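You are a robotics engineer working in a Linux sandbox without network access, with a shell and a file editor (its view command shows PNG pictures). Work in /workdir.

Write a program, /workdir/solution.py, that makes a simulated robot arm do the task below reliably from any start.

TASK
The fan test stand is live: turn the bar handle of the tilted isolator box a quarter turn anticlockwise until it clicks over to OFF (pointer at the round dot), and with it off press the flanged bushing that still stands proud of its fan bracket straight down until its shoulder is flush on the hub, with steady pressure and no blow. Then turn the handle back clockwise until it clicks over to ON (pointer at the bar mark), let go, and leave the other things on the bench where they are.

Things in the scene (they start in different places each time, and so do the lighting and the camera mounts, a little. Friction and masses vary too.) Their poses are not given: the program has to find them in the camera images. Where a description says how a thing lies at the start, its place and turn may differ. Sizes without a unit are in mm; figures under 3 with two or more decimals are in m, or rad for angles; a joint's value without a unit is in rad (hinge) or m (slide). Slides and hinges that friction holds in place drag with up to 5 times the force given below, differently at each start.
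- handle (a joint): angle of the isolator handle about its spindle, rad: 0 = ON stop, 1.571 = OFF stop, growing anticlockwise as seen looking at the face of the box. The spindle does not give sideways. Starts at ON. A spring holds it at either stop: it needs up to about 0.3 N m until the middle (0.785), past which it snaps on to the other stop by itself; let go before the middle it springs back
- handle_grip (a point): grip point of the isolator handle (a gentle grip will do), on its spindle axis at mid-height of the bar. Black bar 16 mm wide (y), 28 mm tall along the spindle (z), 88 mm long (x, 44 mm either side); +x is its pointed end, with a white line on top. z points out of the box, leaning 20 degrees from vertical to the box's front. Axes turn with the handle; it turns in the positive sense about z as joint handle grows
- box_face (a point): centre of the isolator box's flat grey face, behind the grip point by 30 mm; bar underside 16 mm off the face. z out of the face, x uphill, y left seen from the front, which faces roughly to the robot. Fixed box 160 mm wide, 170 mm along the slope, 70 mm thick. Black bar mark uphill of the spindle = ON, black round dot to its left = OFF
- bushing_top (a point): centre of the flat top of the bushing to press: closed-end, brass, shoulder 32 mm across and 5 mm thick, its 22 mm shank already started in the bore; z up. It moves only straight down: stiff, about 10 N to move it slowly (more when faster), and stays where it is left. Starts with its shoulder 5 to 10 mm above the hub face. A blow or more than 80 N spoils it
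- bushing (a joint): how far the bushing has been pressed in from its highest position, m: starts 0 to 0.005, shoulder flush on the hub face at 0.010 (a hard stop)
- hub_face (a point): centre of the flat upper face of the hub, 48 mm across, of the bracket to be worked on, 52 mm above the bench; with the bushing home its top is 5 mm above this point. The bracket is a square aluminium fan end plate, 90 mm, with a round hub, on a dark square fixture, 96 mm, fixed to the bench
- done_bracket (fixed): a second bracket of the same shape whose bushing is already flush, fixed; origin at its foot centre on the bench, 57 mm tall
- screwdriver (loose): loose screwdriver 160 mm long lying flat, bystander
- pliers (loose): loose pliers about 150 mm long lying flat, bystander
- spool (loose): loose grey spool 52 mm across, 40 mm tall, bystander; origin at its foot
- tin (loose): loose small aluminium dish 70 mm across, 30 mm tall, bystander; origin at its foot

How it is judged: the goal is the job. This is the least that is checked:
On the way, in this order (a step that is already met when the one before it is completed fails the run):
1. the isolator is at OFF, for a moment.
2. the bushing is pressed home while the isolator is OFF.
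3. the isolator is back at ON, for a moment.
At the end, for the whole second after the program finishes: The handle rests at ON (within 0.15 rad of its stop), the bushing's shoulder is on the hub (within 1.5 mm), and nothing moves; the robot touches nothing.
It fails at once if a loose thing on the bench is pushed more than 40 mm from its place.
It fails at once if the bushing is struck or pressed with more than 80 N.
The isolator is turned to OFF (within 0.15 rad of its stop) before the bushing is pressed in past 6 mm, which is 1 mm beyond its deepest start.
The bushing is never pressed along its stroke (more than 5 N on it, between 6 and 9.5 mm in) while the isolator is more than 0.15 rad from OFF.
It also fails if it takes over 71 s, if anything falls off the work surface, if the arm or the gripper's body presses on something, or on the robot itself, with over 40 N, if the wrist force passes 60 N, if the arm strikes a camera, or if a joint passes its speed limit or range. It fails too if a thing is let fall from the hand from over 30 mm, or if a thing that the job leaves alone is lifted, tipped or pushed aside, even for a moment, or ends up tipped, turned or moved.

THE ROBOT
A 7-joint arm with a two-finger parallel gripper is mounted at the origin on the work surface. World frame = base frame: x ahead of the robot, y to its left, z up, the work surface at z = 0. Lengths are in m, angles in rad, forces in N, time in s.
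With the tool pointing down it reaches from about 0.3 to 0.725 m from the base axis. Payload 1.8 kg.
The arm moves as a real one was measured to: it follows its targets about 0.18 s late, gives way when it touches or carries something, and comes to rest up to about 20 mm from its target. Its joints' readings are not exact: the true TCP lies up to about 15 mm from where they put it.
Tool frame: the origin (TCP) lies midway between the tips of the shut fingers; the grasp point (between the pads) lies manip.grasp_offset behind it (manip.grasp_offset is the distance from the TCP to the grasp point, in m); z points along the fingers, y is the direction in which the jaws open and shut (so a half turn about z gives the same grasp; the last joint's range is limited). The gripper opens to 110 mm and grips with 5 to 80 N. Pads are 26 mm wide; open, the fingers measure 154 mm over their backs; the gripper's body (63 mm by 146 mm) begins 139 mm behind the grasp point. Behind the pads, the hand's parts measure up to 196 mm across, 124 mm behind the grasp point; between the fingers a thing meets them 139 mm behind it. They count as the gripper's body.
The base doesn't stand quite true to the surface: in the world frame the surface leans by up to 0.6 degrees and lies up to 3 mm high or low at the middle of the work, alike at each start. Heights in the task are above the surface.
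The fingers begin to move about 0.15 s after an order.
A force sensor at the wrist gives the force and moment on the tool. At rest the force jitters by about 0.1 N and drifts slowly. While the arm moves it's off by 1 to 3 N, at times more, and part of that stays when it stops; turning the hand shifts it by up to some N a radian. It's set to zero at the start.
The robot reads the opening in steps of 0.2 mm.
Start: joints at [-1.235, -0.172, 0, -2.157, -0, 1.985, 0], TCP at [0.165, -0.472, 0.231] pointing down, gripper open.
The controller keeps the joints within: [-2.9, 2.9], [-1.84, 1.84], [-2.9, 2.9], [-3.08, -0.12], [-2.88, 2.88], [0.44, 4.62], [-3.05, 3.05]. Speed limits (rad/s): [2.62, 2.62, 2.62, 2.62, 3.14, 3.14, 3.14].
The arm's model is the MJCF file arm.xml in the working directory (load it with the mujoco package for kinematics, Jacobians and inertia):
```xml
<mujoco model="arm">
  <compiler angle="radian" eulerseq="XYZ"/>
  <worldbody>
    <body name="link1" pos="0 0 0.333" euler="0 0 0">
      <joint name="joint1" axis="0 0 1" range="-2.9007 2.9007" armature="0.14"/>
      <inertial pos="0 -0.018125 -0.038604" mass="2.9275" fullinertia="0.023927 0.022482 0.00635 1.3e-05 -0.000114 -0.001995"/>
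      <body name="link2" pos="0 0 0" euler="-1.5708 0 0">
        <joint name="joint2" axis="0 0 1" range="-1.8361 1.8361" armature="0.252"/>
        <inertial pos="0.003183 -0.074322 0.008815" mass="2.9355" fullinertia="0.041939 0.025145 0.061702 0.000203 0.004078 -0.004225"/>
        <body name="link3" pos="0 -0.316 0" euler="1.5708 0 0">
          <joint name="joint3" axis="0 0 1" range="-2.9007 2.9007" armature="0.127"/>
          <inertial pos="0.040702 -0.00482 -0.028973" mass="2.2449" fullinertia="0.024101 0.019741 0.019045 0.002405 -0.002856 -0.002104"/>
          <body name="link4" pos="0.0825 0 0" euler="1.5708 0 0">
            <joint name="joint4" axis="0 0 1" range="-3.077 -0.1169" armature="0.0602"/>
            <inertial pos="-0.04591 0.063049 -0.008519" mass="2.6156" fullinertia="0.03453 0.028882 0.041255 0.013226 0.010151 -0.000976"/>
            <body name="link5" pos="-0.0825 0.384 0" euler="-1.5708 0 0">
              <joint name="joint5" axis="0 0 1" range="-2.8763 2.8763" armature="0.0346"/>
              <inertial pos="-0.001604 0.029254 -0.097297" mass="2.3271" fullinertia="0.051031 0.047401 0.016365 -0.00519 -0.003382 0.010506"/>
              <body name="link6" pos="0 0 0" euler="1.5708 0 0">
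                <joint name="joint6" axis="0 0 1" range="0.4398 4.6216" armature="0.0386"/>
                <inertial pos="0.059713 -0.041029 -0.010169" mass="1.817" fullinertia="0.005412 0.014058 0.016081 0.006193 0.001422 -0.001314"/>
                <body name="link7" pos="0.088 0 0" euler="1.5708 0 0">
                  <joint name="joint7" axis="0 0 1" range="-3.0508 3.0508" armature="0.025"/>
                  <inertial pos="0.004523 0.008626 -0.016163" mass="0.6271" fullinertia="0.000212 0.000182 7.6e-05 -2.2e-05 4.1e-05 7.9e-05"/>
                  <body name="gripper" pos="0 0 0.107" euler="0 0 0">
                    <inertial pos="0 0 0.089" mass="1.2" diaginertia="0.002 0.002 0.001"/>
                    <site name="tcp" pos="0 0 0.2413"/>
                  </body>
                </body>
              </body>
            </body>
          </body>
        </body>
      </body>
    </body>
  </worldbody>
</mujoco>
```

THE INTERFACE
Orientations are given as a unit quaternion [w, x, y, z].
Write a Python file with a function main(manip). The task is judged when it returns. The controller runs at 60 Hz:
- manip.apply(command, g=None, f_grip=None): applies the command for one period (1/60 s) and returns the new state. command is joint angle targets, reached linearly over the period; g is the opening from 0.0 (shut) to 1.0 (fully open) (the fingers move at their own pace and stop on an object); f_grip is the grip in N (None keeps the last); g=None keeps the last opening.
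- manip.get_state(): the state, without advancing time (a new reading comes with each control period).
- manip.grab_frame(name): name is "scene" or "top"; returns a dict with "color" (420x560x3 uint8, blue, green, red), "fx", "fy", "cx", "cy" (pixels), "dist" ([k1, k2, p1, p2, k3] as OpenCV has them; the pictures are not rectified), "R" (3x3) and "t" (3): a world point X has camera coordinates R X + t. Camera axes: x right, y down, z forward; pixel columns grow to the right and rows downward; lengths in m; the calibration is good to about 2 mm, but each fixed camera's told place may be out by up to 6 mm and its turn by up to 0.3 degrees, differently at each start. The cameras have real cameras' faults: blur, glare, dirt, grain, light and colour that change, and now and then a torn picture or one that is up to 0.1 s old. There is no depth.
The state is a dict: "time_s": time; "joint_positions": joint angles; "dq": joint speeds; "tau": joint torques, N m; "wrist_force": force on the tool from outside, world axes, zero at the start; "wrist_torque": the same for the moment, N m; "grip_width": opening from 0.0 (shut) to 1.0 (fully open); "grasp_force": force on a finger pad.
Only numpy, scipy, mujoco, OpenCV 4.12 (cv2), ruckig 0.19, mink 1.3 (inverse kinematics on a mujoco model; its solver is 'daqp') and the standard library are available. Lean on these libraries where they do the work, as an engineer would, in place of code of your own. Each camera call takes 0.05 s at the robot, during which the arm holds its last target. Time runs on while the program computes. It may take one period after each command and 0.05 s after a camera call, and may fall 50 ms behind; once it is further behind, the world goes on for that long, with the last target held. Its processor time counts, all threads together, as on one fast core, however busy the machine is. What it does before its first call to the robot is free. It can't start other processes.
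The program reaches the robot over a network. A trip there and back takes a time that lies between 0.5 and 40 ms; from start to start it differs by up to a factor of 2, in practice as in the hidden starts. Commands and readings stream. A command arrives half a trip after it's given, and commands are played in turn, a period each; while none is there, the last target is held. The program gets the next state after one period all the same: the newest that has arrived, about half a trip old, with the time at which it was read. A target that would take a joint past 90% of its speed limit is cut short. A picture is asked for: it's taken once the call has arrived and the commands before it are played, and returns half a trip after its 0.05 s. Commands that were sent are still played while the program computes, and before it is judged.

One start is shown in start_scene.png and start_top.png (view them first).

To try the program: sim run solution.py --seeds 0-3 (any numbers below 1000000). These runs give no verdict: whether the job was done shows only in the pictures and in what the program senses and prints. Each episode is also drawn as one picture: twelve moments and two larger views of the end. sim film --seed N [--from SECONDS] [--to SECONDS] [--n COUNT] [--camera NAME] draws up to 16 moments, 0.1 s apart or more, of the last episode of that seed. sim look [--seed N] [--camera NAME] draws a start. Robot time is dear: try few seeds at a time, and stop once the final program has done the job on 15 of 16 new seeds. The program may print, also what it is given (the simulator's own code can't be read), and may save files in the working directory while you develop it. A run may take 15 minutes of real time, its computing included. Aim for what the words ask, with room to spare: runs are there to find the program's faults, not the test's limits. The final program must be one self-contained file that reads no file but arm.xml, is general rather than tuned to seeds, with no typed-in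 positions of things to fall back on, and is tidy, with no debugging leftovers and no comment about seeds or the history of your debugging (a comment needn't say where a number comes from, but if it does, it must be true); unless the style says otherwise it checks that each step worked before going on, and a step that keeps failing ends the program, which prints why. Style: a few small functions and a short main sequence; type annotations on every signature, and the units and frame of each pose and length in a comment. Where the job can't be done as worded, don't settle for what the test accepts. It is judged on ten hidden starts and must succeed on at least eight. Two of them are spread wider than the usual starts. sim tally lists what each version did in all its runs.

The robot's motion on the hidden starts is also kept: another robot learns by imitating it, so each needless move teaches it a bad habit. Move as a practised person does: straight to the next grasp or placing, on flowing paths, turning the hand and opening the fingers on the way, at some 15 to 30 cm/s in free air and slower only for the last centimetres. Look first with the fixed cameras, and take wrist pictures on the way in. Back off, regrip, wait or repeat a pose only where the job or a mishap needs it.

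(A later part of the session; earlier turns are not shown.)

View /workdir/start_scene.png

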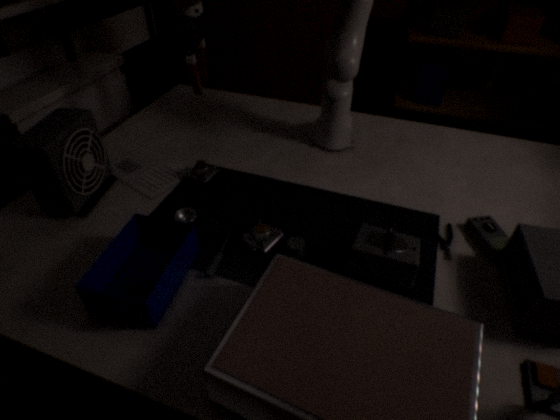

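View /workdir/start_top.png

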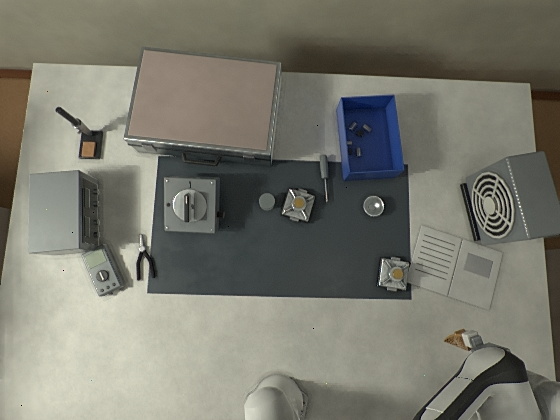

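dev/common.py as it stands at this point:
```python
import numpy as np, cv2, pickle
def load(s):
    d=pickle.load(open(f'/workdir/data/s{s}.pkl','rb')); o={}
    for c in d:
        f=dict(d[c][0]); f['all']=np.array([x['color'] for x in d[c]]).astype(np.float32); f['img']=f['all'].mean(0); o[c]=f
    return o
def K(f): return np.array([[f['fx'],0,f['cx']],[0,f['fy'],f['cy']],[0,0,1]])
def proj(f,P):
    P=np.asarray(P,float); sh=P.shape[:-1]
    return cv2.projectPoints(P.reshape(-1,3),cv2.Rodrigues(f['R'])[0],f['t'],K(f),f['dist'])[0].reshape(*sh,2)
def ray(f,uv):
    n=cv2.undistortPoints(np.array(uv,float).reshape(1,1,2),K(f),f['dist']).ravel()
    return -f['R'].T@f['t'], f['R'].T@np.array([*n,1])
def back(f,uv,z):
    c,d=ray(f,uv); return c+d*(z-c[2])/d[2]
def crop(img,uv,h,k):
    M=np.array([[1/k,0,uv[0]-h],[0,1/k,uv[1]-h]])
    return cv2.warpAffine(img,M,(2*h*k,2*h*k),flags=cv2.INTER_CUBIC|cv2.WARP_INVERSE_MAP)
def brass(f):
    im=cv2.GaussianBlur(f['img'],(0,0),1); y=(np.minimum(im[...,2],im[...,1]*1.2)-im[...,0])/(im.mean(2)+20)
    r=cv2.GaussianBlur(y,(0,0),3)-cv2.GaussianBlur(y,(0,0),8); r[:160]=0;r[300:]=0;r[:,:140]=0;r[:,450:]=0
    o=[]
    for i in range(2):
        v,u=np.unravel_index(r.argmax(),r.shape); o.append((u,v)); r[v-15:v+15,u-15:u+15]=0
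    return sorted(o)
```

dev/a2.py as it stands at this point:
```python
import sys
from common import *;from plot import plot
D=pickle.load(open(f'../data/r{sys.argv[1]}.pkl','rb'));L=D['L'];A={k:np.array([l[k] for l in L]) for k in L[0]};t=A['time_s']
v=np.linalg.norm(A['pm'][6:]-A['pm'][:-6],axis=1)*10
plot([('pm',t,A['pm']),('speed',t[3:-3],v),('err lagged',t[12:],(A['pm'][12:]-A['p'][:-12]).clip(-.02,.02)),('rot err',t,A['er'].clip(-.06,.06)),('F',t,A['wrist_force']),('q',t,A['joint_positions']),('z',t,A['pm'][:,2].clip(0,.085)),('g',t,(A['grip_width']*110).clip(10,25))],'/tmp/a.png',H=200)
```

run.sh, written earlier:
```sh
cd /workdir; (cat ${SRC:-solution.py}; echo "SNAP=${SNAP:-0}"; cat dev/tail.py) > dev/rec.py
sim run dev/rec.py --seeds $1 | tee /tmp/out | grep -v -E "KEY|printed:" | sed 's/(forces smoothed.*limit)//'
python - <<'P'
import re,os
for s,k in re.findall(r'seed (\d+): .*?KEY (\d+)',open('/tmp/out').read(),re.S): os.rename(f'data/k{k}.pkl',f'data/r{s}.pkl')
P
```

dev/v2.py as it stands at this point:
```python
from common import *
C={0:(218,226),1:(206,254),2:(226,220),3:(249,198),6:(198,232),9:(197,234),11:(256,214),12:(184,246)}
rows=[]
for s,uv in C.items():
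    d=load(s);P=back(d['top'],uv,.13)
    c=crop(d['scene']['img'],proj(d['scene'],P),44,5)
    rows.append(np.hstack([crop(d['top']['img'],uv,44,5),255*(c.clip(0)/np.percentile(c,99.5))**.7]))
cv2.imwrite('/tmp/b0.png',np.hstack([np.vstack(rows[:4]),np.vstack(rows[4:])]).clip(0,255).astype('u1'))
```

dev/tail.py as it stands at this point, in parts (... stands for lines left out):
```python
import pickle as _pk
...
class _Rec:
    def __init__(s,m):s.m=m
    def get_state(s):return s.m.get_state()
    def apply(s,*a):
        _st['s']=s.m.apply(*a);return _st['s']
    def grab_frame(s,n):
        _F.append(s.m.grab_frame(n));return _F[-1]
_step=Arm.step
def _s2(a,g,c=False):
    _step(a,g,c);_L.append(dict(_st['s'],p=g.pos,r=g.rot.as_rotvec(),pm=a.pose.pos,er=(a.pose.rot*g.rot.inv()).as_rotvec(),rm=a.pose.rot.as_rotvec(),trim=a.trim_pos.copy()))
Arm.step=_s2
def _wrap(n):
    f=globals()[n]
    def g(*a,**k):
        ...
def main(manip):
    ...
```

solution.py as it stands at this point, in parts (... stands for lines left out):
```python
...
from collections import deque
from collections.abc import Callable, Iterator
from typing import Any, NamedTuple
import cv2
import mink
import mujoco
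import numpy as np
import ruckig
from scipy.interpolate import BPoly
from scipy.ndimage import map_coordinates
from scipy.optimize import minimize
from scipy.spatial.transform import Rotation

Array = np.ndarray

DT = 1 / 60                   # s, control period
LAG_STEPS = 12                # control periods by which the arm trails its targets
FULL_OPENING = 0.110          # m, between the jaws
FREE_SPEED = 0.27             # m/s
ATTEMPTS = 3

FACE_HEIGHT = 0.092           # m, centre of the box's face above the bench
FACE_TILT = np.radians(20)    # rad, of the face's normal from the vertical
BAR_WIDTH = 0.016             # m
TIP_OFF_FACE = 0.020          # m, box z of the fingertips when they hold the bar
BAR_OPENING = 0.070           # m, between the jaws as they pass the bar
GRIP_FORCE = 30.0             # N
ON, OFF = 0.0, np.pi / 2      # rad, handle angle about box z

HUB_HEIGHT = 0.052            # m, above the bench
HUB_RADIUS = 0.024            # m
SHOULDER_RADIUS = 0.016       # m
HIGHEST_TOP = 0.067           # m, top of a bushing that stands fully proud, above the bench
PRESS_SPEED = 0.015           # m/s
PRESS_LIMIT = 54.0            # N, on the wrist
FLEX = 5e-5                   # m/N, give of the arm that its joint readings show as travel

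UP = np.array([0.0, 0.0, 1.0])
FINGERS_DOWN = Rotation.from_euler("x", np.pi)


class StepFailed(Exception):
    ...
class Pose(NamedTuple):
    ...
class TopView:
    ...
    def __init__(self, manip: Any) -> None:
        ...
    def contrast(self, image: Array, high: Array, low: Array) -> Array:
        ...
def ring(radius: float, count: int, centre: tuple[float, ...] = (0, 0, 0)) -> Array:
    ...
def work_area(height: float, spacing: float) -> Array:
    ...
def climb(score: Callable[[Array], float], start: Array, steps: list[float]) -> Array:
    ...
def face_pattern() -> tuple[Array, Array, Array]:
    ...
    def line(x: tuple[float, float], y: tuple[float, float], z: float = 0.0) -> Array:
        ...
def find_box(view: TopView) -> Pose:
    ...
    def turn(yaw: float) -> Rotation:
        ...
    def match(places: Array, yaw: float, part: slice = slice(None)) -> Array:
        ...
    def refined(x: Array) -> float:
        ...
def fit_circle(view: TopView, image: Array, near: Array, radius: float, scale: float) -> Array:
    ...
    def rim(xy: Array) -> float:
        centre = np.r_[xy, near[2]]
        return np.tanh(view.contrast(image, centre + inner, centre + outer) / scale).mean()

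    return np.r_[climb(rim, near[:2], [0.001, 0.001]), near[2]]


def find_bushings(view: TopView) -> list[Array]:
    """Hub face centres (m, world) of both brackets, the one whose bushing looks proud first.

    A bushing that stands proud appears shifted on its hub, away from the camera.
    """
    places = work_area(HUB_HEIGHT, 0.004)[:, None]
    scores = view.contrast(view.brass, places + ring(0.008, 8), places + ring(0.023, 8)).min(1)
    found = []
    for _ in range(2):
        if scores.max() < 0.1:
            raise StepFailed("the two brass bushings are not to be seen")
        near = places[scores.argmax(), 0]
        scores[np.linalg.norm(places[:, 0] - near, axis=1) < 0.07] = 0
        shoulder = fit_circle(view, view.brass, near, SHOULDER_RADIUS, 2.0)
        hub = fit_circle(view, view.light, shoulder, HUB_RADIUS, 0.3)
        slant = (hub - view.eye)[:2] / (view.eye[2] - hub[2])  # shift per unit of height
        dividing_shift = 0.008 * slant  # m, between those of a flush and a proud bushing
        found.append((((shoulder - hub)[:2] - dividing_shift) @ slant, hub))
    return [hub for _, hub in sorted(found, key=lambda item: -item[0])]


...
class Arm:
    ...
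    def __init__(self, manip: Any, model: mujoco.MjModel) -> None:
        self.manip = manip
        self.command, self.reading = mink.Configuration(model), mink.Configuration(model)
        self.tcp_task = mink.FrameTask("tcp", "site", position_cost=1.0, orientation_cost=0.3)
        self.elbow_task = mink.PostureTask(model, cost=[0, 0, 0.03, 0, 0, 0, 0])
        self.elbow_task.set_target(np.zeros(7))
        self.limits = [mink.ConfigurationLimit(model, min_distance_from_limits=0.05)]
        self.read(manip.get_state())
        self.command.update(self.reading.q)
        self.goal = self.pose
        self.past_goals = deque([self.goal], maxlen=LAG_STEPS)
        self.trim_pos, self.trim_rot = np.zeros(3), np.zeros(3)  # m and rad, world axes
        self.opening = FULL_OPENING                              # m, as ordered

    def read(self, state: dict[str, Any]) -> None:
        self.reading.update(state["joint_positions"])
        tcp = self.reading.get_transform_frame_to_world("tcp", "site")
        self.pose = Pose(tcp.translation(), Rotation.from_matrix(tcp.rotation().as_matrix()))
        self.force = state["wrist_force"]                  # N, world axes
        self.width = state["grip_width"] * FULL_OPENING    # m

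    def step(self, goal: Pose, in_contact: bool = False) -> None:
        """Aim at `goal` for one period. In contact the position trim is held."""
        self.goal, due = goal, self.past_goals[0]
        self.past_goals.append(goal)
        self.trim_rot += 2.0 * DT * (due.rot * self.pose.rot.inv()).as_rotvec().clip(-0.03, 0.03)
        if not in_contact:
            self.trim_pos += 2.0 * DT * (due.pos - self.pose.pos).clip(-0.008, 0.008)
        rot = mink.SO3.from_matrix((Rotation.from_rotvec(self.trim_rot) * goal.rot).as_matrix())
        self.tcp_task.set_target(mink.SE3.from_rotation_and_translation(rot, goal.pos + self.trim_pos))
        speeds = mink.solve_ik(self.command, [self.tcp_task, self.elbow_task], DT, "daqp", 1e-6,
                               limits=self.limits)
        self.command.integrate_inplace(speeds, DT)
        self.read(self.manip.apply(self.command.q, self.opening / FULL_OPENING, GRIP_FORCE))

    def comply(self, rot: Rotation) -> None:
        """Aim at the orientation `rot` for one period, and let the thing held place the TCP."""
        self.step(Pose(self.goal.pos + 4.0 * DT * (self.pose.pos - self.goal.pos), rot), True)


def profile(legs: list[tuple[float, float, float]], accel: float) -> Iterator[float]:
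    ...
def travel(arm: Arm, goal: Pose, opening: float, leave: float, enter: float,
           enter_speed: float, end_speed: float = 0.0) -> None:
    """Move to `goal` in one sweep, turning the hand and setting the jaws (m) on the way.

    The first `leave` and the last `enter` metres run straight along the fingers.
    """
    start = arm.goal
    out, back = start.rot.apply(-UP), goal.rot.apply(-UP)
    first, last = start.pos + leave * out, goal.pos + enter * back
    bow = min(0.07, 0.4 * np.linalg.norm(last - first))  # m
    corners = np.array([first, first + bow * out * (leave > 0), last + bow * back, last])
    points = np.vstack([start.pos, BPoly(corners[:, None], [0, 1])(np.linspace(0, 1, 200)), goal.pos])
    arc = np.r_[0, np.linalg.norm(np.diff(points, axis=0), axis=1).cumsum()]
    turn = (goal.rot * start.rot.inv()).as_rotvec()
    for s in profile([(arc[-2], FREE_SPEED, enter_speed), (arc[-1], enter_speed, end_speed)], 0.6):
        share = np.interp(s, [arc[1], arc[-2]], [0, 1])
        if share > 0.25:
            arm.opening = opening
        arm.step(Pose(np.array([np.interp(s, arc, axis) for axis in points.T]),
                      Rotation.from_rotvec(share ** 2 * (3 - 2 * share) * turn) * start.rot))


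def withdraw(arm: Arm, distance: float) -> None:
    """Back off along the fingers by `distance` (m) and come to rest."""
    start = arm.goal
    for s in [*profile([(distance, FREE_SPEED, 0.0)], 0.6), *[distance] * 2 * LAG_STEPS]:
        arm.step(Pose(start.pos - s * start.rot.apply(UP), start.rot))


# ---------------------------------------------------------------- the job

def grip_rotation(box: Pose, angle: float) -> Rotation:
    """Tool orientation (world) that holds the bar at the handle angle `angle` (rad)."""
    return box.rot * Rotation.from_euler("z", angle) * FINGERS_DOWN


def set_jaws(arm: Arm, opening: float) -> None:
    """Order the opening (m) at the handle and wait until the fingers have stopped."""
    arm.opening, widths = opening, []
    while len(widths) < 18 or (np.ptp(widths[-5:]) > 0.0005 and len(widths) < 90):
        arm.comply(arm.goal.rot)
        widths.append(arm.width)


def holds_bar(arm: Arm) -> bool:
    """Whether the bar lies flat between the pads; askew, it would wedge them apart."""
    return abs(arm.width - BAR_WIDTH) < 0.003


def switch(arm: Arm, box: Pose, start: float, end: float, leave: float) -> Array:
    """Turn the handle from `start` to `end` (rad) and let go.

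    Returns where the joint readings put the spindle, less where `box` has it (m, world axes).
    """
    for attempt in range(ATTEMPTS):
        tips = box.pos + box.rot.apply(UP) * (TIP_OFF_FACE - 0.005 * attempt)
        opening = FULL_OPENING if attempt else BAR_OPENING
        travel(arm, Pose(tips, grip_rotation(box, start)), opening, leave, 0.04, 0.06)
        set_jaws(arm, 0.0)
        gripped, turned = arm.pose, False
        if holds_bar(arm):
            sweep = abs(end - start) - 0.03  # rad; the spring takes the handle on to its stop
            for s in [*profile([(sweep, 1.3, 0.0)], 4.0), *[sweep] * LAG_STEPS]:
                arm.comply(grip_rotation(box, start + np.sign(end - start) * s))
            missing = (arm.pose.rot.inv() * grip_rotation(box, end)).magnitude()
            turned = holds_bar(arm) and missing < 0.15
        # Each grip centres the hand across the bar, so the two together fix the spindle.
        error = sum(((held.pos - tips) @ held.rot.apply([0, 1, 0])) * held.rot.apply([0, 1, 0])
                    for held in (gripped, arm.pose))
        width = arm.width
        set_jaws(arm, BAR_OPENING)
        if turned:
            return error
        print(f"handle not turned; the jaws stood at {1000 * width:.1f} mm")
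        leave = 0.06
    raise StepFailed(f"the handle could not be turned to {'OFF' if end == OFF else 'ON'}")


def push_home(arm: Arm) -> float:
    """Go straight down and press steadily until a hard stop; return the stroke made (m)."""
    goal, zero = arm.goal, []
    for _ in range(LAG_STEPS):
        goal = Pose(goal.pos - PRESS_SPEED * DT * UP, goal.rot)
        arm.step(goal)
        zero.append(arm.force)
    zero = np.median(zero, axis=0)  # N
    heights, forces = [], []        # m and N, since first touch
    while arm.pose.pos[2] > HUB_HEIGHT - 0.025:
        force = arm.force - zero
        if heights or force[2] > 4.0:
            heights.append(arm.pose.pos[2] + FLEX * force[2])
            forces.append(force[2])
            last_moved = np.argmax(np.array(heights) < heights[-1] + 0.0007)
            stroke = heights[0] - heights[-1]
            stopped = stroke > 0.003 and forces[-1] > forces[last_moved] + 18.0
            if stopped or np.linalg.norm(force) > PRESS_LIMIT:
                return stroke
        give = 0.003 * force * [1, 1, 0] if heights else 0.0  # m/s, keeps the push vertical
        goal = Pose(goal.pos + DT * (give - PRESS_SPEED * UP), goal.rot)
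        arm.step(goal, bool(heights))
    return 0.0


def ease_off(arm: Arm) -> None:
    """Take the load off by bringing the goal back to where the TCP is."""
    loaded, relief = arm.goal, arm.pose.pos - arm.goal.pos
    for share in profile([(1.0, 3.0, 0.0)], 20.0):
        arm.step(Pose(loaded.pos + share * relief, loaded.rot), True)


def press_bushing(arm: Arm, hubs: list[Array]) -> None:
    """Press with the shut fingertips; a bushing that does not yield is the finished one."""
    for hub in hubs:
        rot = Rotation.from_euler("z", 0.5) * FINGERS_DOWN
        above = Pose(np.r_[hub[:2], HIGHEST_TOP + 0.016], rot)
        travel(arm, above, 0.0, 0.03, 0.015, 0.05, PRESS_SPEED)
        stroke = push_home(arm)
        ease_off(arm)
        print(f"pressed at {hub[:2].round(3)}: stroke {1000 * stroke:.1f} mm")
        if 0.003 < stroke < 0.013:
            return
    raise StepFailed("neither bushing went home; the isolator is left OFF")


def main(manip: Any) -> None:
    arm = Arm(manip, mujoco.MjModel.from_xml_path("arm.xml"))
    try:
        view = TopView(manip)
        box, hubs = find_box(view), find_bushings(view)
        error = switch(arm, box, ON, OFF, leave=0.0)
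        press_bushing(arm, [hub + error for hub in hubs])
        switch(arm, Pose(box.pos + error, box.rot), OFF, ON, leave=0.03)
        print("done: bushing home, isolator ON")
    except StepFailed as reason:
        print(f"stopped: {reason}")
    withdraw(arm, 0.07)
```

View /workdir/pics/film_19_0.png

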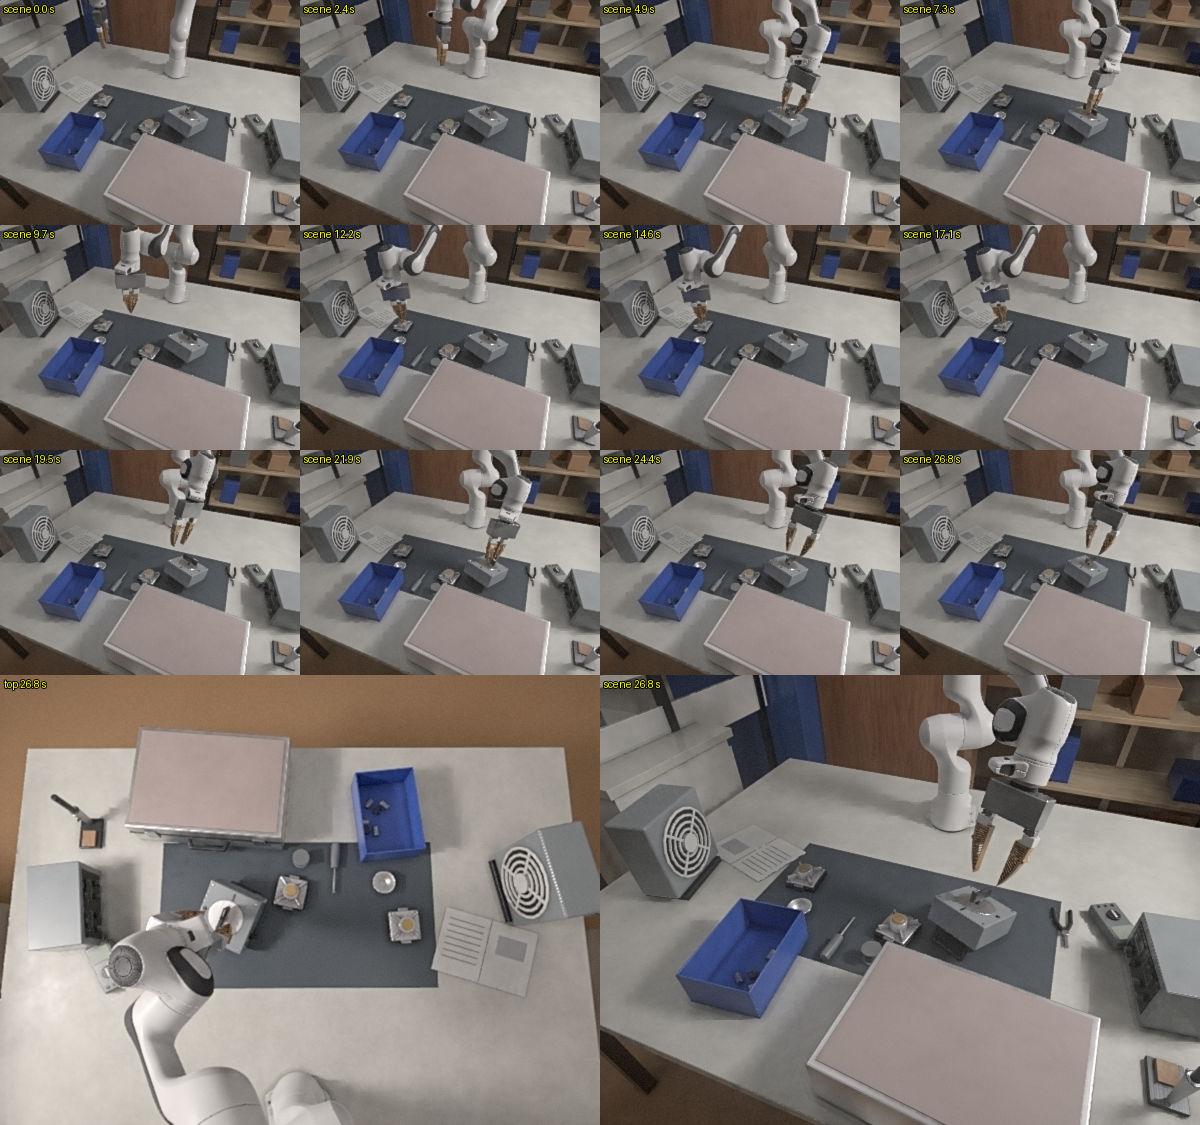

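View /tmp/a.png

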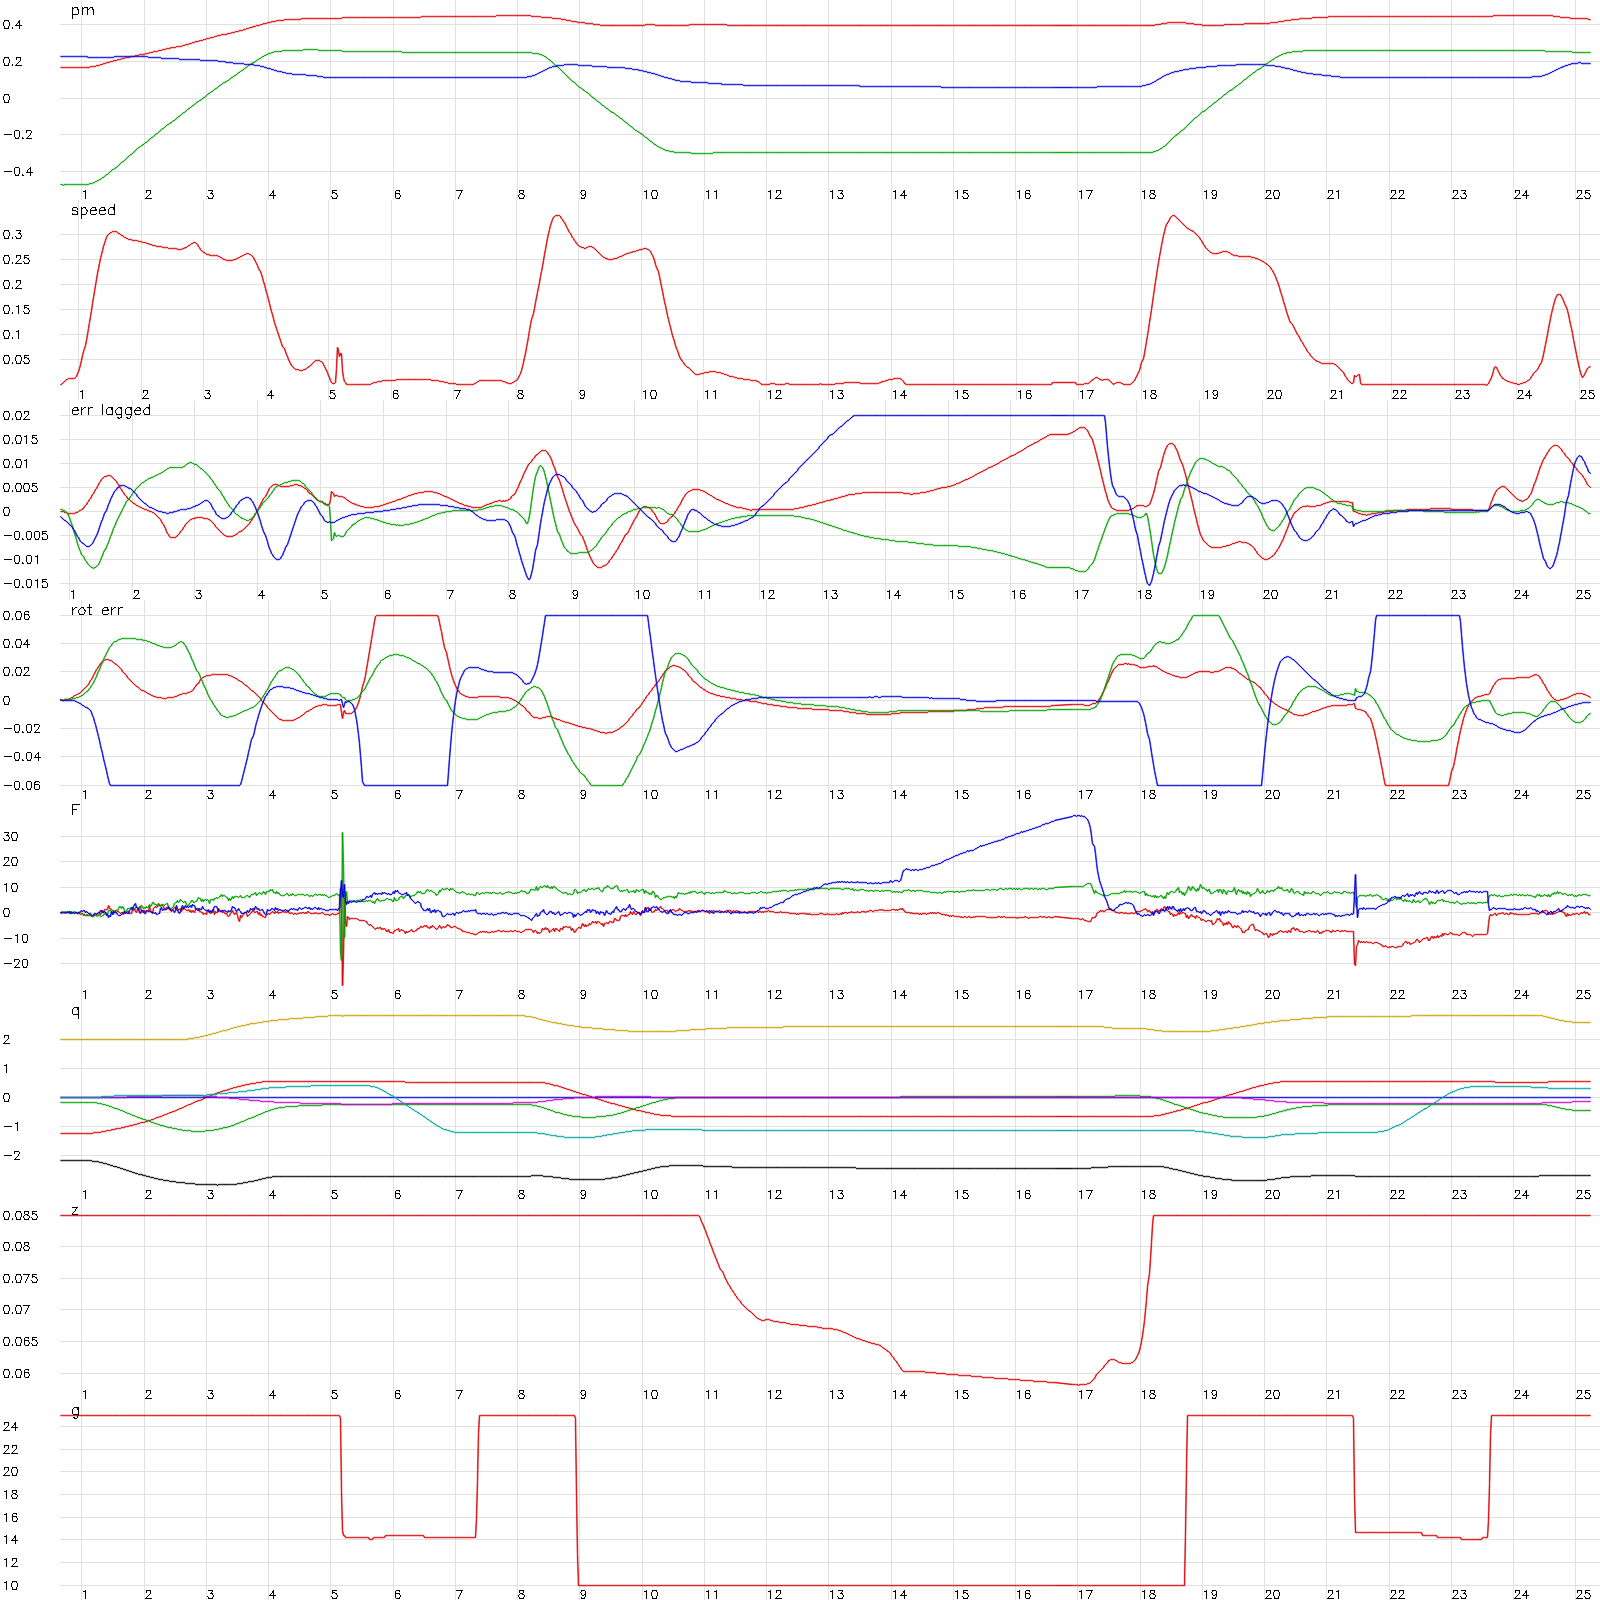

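```bash
cd /workdir; python - <<'E'
s=open('solution.py').read()
def rep(a,b):
    global s
    assert s.count(a)==1,a
    s=s.replace(a,b)
rep("FREE_SPEED = 0.27             # m/s\n","FREE_SPEED = 0.25             # m/s\nJAW_SPEED = 0.09              # m/s, closing on the bar\nINNER_RADIUS = 0.38           # m, from the base axis; nearer in, the elbow folds tight\n")
rep("BAR_WIDTH = 0.016             # m","HELD_WIDTH = 0.0145           # m, opening read with the 16 mm bar squeezed between the pads")
rep("abs(arm.width - BAR_WIDTH) < 0.003","abs(arm.width - HELD_WIDTH) < 0.0025")
rep("BAR_OPENING = 0.070 ","BAR_OPENING = 0.066 ")
rep("FLEX = 5e-5 ","FLEX = 6e-5 ")
rep('''        """Aim at `goal` for one period. In contact the position trim is held."""''','''        """Aim at `goal` for one period. The trim adapts only while the goal moves slowly."""''')
rep('''        self.trim_rot += 2.0 * DT * (due.rot * self.pose.rot.inv()).as_rotvec().clip(-0.03, 0.03)
        if not in_contact:
            self.trim_pos += 2.0 * DT * (due.pos - self.pose.pos).clip(-0.008, 0.008)
''','''        speed = np.linalg.norm(goal.pos - due.pos) / (LAG_STEPS * DT)       # m/s
        spin = (goal.rot * due.rot.inv()).magnitude() / (LAG_STEPS * DT)    # rad/s
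        if speed < 0.1 and spin < 0.3:
            self.trim_rot += 2.0 * DT * (due.rot * self.pose.rot.inv()).as_rotvec().clip(-0.03, 0.03)
            if not in_contact:
                self.trim_pos += 2.0 * DT * (due.pos - self.pose.pos).clip(-0.008, 0.008)
''')
rep('''        self.read(manip.get_state())
''','''        self.forces = deque(maxlen=24)  # N, world axes: the latest wrist readings
        self.read(manip.get_state())
''')
rep('''        self.force = state["wrist_force"]                  # N, world axes
        self.width = state["grip_width"] * FULL_OPENING    # m''','''        self.forces.append(state["wrist_force"])
        self.width = state["grip_width"] * FULL_OPENING  # m''')
rep('''last + bow * back, last])
''','''last + bow * back, last])
    middle = np.average(corners, axis=0, weights=[1, 3, 3, 1]) * [1, 1, 0]
    corners[1:3] += 4 / 3 * middle * max(0.0, INNER_RADIUS / np.linalg.norm(middle) - 1)
''')
rep('''[distance] * 2 * LAG_STEPS]:
        arm.step(Pose(start.pos - s * start.rot.apply(UP), start.rot))''','''[distance] * 2 * LAG_STEPS]:
        arm.step(Pose(start.pos - s * start.rot.apply(UP), start.rot), hold_trim=True)''')
s=s.replace("in_contact","hold_trim")
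rep(", rot), True)",", rot), hold_trim=True)")
a=s.index("def set_jaws");b=s.index("def holds_bar")
s=s[:a]+'''def close_jaws(arm: Arm) -> None:
    """Close gently on the bar, letting it centre the hand."""
    while arm.opening > 0:
        arm.opening = max(0.0, arm.opening - JAW_SPEED * DT)
        arm.comply(arm.goal.rot)
    for _ in range(LAG_STEPS):
        arm.comply(arm.goal.rot)


def open_jaws(arm: Arm) -> None:
    """Let go of the bar."""
    arm.opening = BAR_OPENING
    for _ in range(90):
        arm.step(arm.goal, hold_trim=True)
        if arm.width > BAR_OPENING / 2:
            return
    raise StepFailed("the fingers do not open")


'''+s[b:]
rep("set_jaws(arm, 0.0)","close_jaws(arm)");rep("set_jaws(arm, BAR_OPENING)","open_jaws(arm)")
rep("abs(end - start) - 0.03","abs(end - start) - 0.01")
rep('''    goal, zero = arm.goal, []
    for _ in range(LAG_STEPS):
        goal = Pose(goal.pos - PRESS_SPEED * DT * UP, goal.rot)
        arm.step(goal)
        zero.append(arm.force)
    zero = np.median(zero, axis=0)  # N
    heights, forces = [], []        # m and N, since first touch
''','''    zero = np.median(arm.forces, axis=0)  # N
    heights, forces = [], []              # m and N, since first touch
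''')
rep("arm.force - zero","arm.forces[-1] - zero")
rep("heights[-1] + 0.0007","heights[-1] + 0.001");rep("+ 18.0","+ 15.0")
rep('''        goal = Pose(goal.pos + DT * (give - PRESS_SPEED * UP), goal.rot)
        arm.step(goal, bool(heights))''','''        pos = arm.goal.pos + DT * (give - PRESS_SPEED * UP)
        arm.step(Pose(pos, arm.goal.rot), hold_trim=bool(heights))''')
rep("loaded.rot), True)","loaded.rot), hold_trim=True)")
rep("HIGHEST_TOP + 0.016","HIGHEST_TOP + 0.018")
rep("0.0, 0.03, 0.015, 0.05, PRESS_SPEED","0.0, 0.03, 0.02, 0.05, PRESS_SPEED")
open('solution.py','w').write(s)
E
sed -i 's/def _s2(a,g,c=False)/def _s2(a,g,hold_trim=False)/; s/_step(a,g,c)/_step(a,g,hold_trim)/; s/set_jaws/close_jaws/' dev/tail.py
cat > dev/a3.py <<'E'
import sys
from common import *
from scipy.spatial.transform import Rotation as Rot
rows=[]
def en(x):return 255*(x.clip(0)/np.percentile(x,99))**.7
for s in sys.argv[1:]:
    D=pickle.load(open(f'../data/r{s}.pkl','rb'));L=D['L'];A={k:np.array([l[k] for l in L]) for k in L[0]}
    E=lambda n:[e for e in D['E'] if e[0]==n]
    hub=E('find_bushings')[0][3][0];err=E('switch')[0][3];_,i,j,st=E('push_home')[0];box=E('find_box')[0][3][0]
    F=A['wrist_force'][i:j]-np.median(A['wrist_force'][i-24:i],0);c=i+np.argmax(F[:,2]>4);z=A['pm'][i:j,2];mid=np.argmax(z<(A['pm'][c,2]+z[-1])/2)
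    tr=[(A['pm'][e[2]+12]-A['p'][e[2]-1])*1e3 for e in E('travel')]
    v=np.linalg.norm(A['pm'][6:]-A['pm'][:-6],axis=1)*10
    print(s,'err',(err*1e3).round(),'xy track',((A['pm'][c]-hub-err)[:2]*1e3).round(1),'ztouch %.1f zend %.1f vtouch %.0f Fslide %.1f Fend %.1f stroke %.1f'%(A['pm'][c,2]*1e3,z[-1]*1e3,v[c-20:c].max()*1e3,F[mid,2],F[-1,2],st*1e3),'n',len(E('push_home')),len(E('close_jaws')),'q4 %.2f q7 %.2f vmax %.2f dqend %.3f'%(A['joint_positions'][:,3].min(),abs(A['joint_positions'][:,6]).max(),v.max(),v[-1]),tr[0].round(),tr[-1].round())
    av=lambda fs:np.mean([x['color'] for x in fs],0).astype('f4')
    f=D['end']['scene'][0];r=[]
    if D['P']:r+=[en(crop(av(D['P'][0][1]),proj(f,hub),22,5))]
    r+=[en(crop(av(D['end']['scene']),proj(f,hub),22,5))] if D['P'] else []
    t=D['top'][0];r+=[crop(av(D['top']),proj(t,hub),11,10),crop(av(D['end']['top']),proj(t,hub),11,10),cv2.resize(crop(av(D['end']['top']),proj(t,box),36,3),(220,220))]
    x=np.hstack(r).clip(0,255).astype('u1');cv2.putText(x,s,(2,16),0,.6,(0,255,0));rows.append(x)
if not D['P']:
    if len(rows)%2:rows.append(0*x)
    rows=[np.hstack(rows[i:i+2]) for i in range(0,len(rows),2)]
cv2.imwrite('/tmp/b0.png',np.vstack(rows))
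E
SNAP=1 bash dev/run.sh 2-7; cd dev; python a3.py 0 1 2 3 4 5 6 7 2>&1 | tail; python a2.py 4
```

View /tmp/a.png

View /tmp/b0.png

```text
seed 2: ran (25.71 s, 0.26 s of it while the program computed)
  peaks : {'wrist_N': 27.92, 'joint_speed': 0.43}
    error [1.4 2.8 0.6]
    pressed at [ 0.469 -0.201]: stroke 7.0 mm
    error [0.2 0.1 0.1]
    done: bushing home, isolator ON
seed 3: ran (26.03 s, 0.17 s of it while the program computed)
  peaks : {'wrist_N': 27.82, 'joint_speed': 0.43}
    error [7.7 6.  3.3]
    pressed at [ 0.591 -0.292]: stroke 7.7 mm
    error [0.  0.4 0. ]
    done: bushing home, isolator ON
seed 4: ran (26.75 s, 0.28 s of it while the program computed)
  peaks : {'wrist_N': 27.49, 'joint_speed': 0.44}
    error [12.3  3.7  4.3]
    pressed at [ 0.582 -0.375]: stroke 6.9 mm
    error [0.4 0.2 0.1]
    done: bushing home, isolator ON
seed 5: ran (25.46 s, 0.25 s of it while the program computed)
  peaks : {'wrist_N': 27.18, 'joint_speed': 0.44}
    error [8.4 4.9 3.3]
    pressed at [ 0.542 -0.154]: stroke 5.6 mm
    error [0.1 0.3 0.1]
    done: bushing home, isolator ON
seed 6: ran (24.99 s, 0.24 s of it while the program computed)
  peaks : {'wrist_N': 27.29, 'joint_speed': 0.44}
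    error [10.3  8.5  4. ]
    pressed at [ 0.482 -0.004]: stroke 5.3 mm
    error [0.5 0.3 0.2]
    done: bushing home, isolator ON
seed 7: ran (26.86 s, 0.2 s of it while the program computed)
  peaks : {'wrist_N': 27.9, 'joint_speed': 0.43}
    error [9.2 7.7 2.8]
    pressed at [ 0.418 -0.292]: stroke 9.3 mm
    error [0.6 0.2 0.2]
    done: bushing home, isolator ON
seed 2 drawn, picture: /workdir/pics/film_25_2.png
seed 3 drawn, picture: /workdir/pics/film_25_3.png
seed 4 drawn, picture: /workdir/pics/film_25_4.png
seed 5 drawn, picture: /workdir/pics/film_25_5.png
seed 6 drawn, picture: /workdir/pics/film_25_6.png
seed 7 drawn, picture: /workdir/pics/film_25_7.png
6 run
0 err [4. 3. 1.] xy track [ 4.  -2.5] ztouch 74.4 zend 62.5 vtouch 30 Fslide 12.2 Fend 30.4 stroke 10.7 n 1 0 q4 -2.83 q7 1.33 vmax 0.36 dqend 0.020 [ 3. -0. -1.] [ 2.  0. -1.]
1 err [10. -2.  4.] xy track [ 0.3 -0.9] ztouch 68.1 zend 58.5 vtouch 3 Fslide 12.1 Fend 36.2 stroke 7.9 n 1 0 q4 -3.00 q7 1.37 vmax 0.34 dqend 0.037 [ 2.  2. -1.] [ 2.  1. -2.]
2 err [1. 3. 1.] xy track [-0.   0.4] ztouch 69.2 zend 60.8 vtouch 16 Fslide 12.1 Fend 27.4 stroke 7.0 n 1 2 q4 -2.76 q7 1.15 vmax 0.31 dqend 0.019 [-0.  1. -3.] [ 0.  0. -3.]
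3 err [8. 6. 3.] xy track [ 1.5 -0.9] ztouch 73.2 zend 64.2 vtouch 23 Fslide 12.2 Fend 27.5 stroke 7.7 n 1 2 q4 -2.71 q7 1.54 vmax 0.32 dqend 0.019 [-0.  1. -2.] [ 1.  0. -3.]
4 err [12.  4.  4.] xy track [ 1.5 -0.2] ztouch 73.0 zend 64.7 vtouch 25 Fslide 11.9 Fend 27.0 stroke 6.9 n 1 2 q4 -2.71 q7 1.11 vmax 0.31 dqend 0.020 [ 0. -0. -3.] [ 0. -0. -4.]
5 err [8. 5. 3.] xy track [-0.4  0.2] ztouch 68.7 zend 61.7 vtouch 16 Fslide 11.6 Fend 26.5 stroke 5.6 n 1 2 q4 -2.78 q7 1.14 vmax 0.33 dqend 0.019 [-0.  1. -3.] [ 1. -0. -3.]
6 err [10.  8.  4.] xy track [-0.2  0. ] ztouch 66.5 zend 59.8 vtouch 18 Fslide 11.6 Fend 26.4 stroke 5.3 n 1 2 q4 -2.76 q7 0.91 vmax 0.32 dqend 0.020 [-0. -0. -3.] [ 2.  0. -2.]
7 err [9. 8. 3.] xy track [-0.2  0.4] ztouch 70.1 zend 59.5 vtouch 16 Fslide 11.8 Fend 27.1 stroke 9.3 n 1 2 q4 -2.78 q7 1.24 vmax 0.30 dqend 0.016 [-0. -0. -3.] [ 0. -0. -3.]
```

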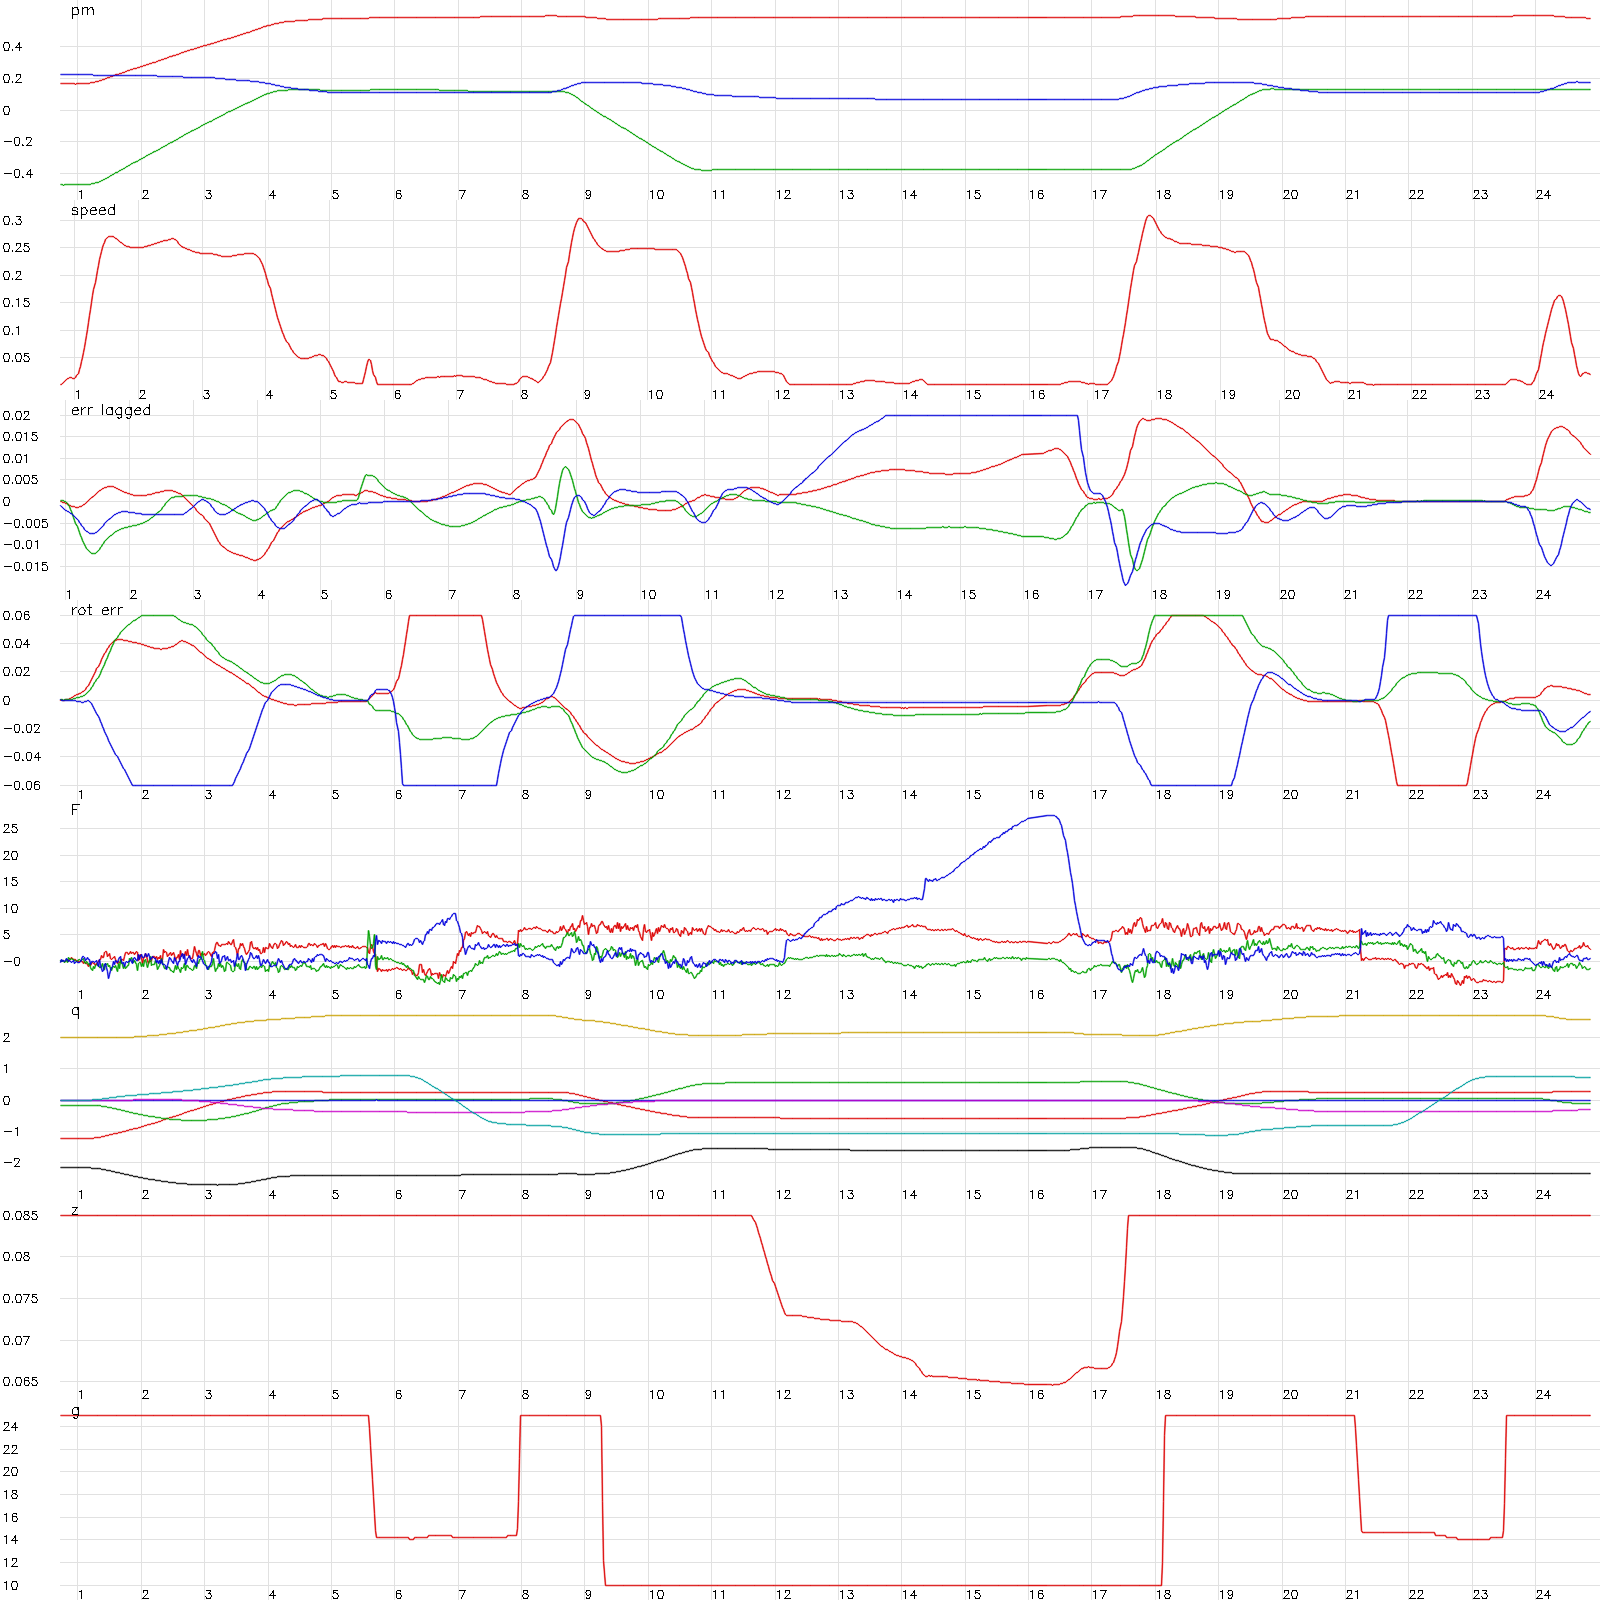

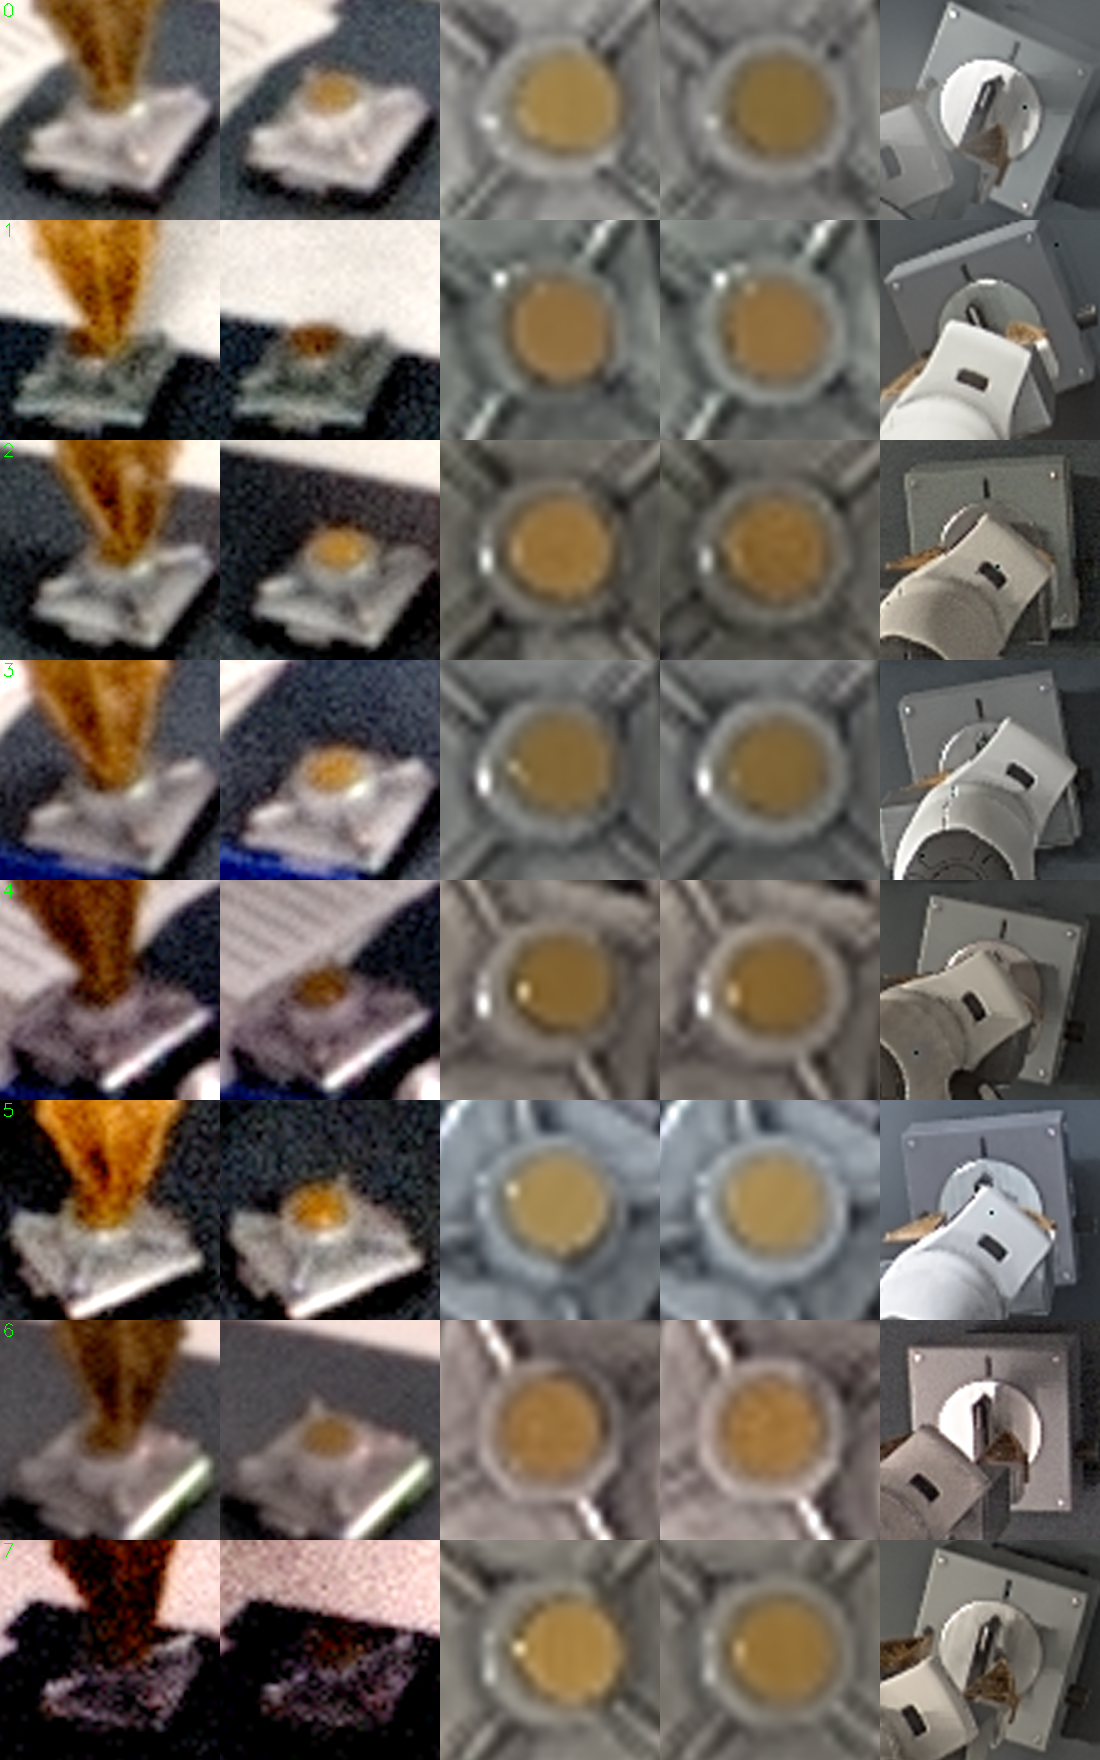

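```bash
cd /workdir/dev; cat > a4.py <<'E'
import sys
from common import *
from scipy.spatial.transform import Rotation as Rot
for s in sys.argv[1:]:
    D=pickle.load(open(f'../data/r{s}.pkl','rb'));L=D['L'];A={k:np.array([l[k] for l in L]) for k in L[0]}
    E=lambda n:[e for e in D['E'] if e[0]==n]
    p,r=E('find_box')[0][3];R=Rot.from_rotvec(r);b=R.inv().apply(A['pm']-p-E('switch')[0][3]);T=E('travel');sw=E('switch');o=[]
    for (i,j),ax in(((T[0][1],T[0][2]),1),((T[1][1],T[1][2]),0),((T[-1][1],T[-1][2]),0),((sw[1][2],len(L)),1)):
        x=b[i:j];m=(x[:,2]<.052)&(abs(x[:,1-ax])<.06)&(abs(x[:,ax])<.1)
        o.append('gap %4.1f run %4.1f'%(1e3*(A['grip_width'][i:j][m]*.055-.008-abs(x[m,ax])).min(),1e3*abs(x[m,1-ax]).max()))
    m=(abs(b[:,0])<.11)&(abs(b[:,1])<.11)
    print(s,' | '.join(o),'min z over face %.1f'%(b[m,2].min()*1e3))
E
python a4.py 2 3 4 5 6 7
cd ..; mkdir -p looks; for s in $(seq 100 179); do p=$(sim look --seed $s --camera top | sed 's/picture: //'); mv $p looks/$s.png; done; ls looks | wc -l
```

```text
2 gap 21.5 run  8.4 | gap 11.7 run 11.4 | gap 17.6 run  1.8 | gap 12.0 run 14.7 min z over face 15.8
3 gap 20.8 run 16.7 | gap 11.4 run 20.8 | gap 23.0 run  0.8 | gap 12.0 run 11.2 min z over face 14.5
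4 gap 18.1 run 19.9 | gap 10.4 run 24.7 | gap 20.4 run  0.9 | gap 13.5 run 11.4 min z over face 14.1
5 gap 19.5 run 16.2 | gap 12.9 run 21.1 | gap 23.9 run  5.1 | gap 13.5 run  9.5 min z over face 13.2
6 gap 14.4 run 17.3 | gap 13.0 run 17.8 | gap 16.0 run  4.2 | gap 12.9 run 14.1 min z over face 14.9
7 gap 12.0 run 12.9 | gap 11.8 run 15.3 | gap 18.8 run  3.2 | gap 13.0 run 12.3 min z over face 14.6
80
```

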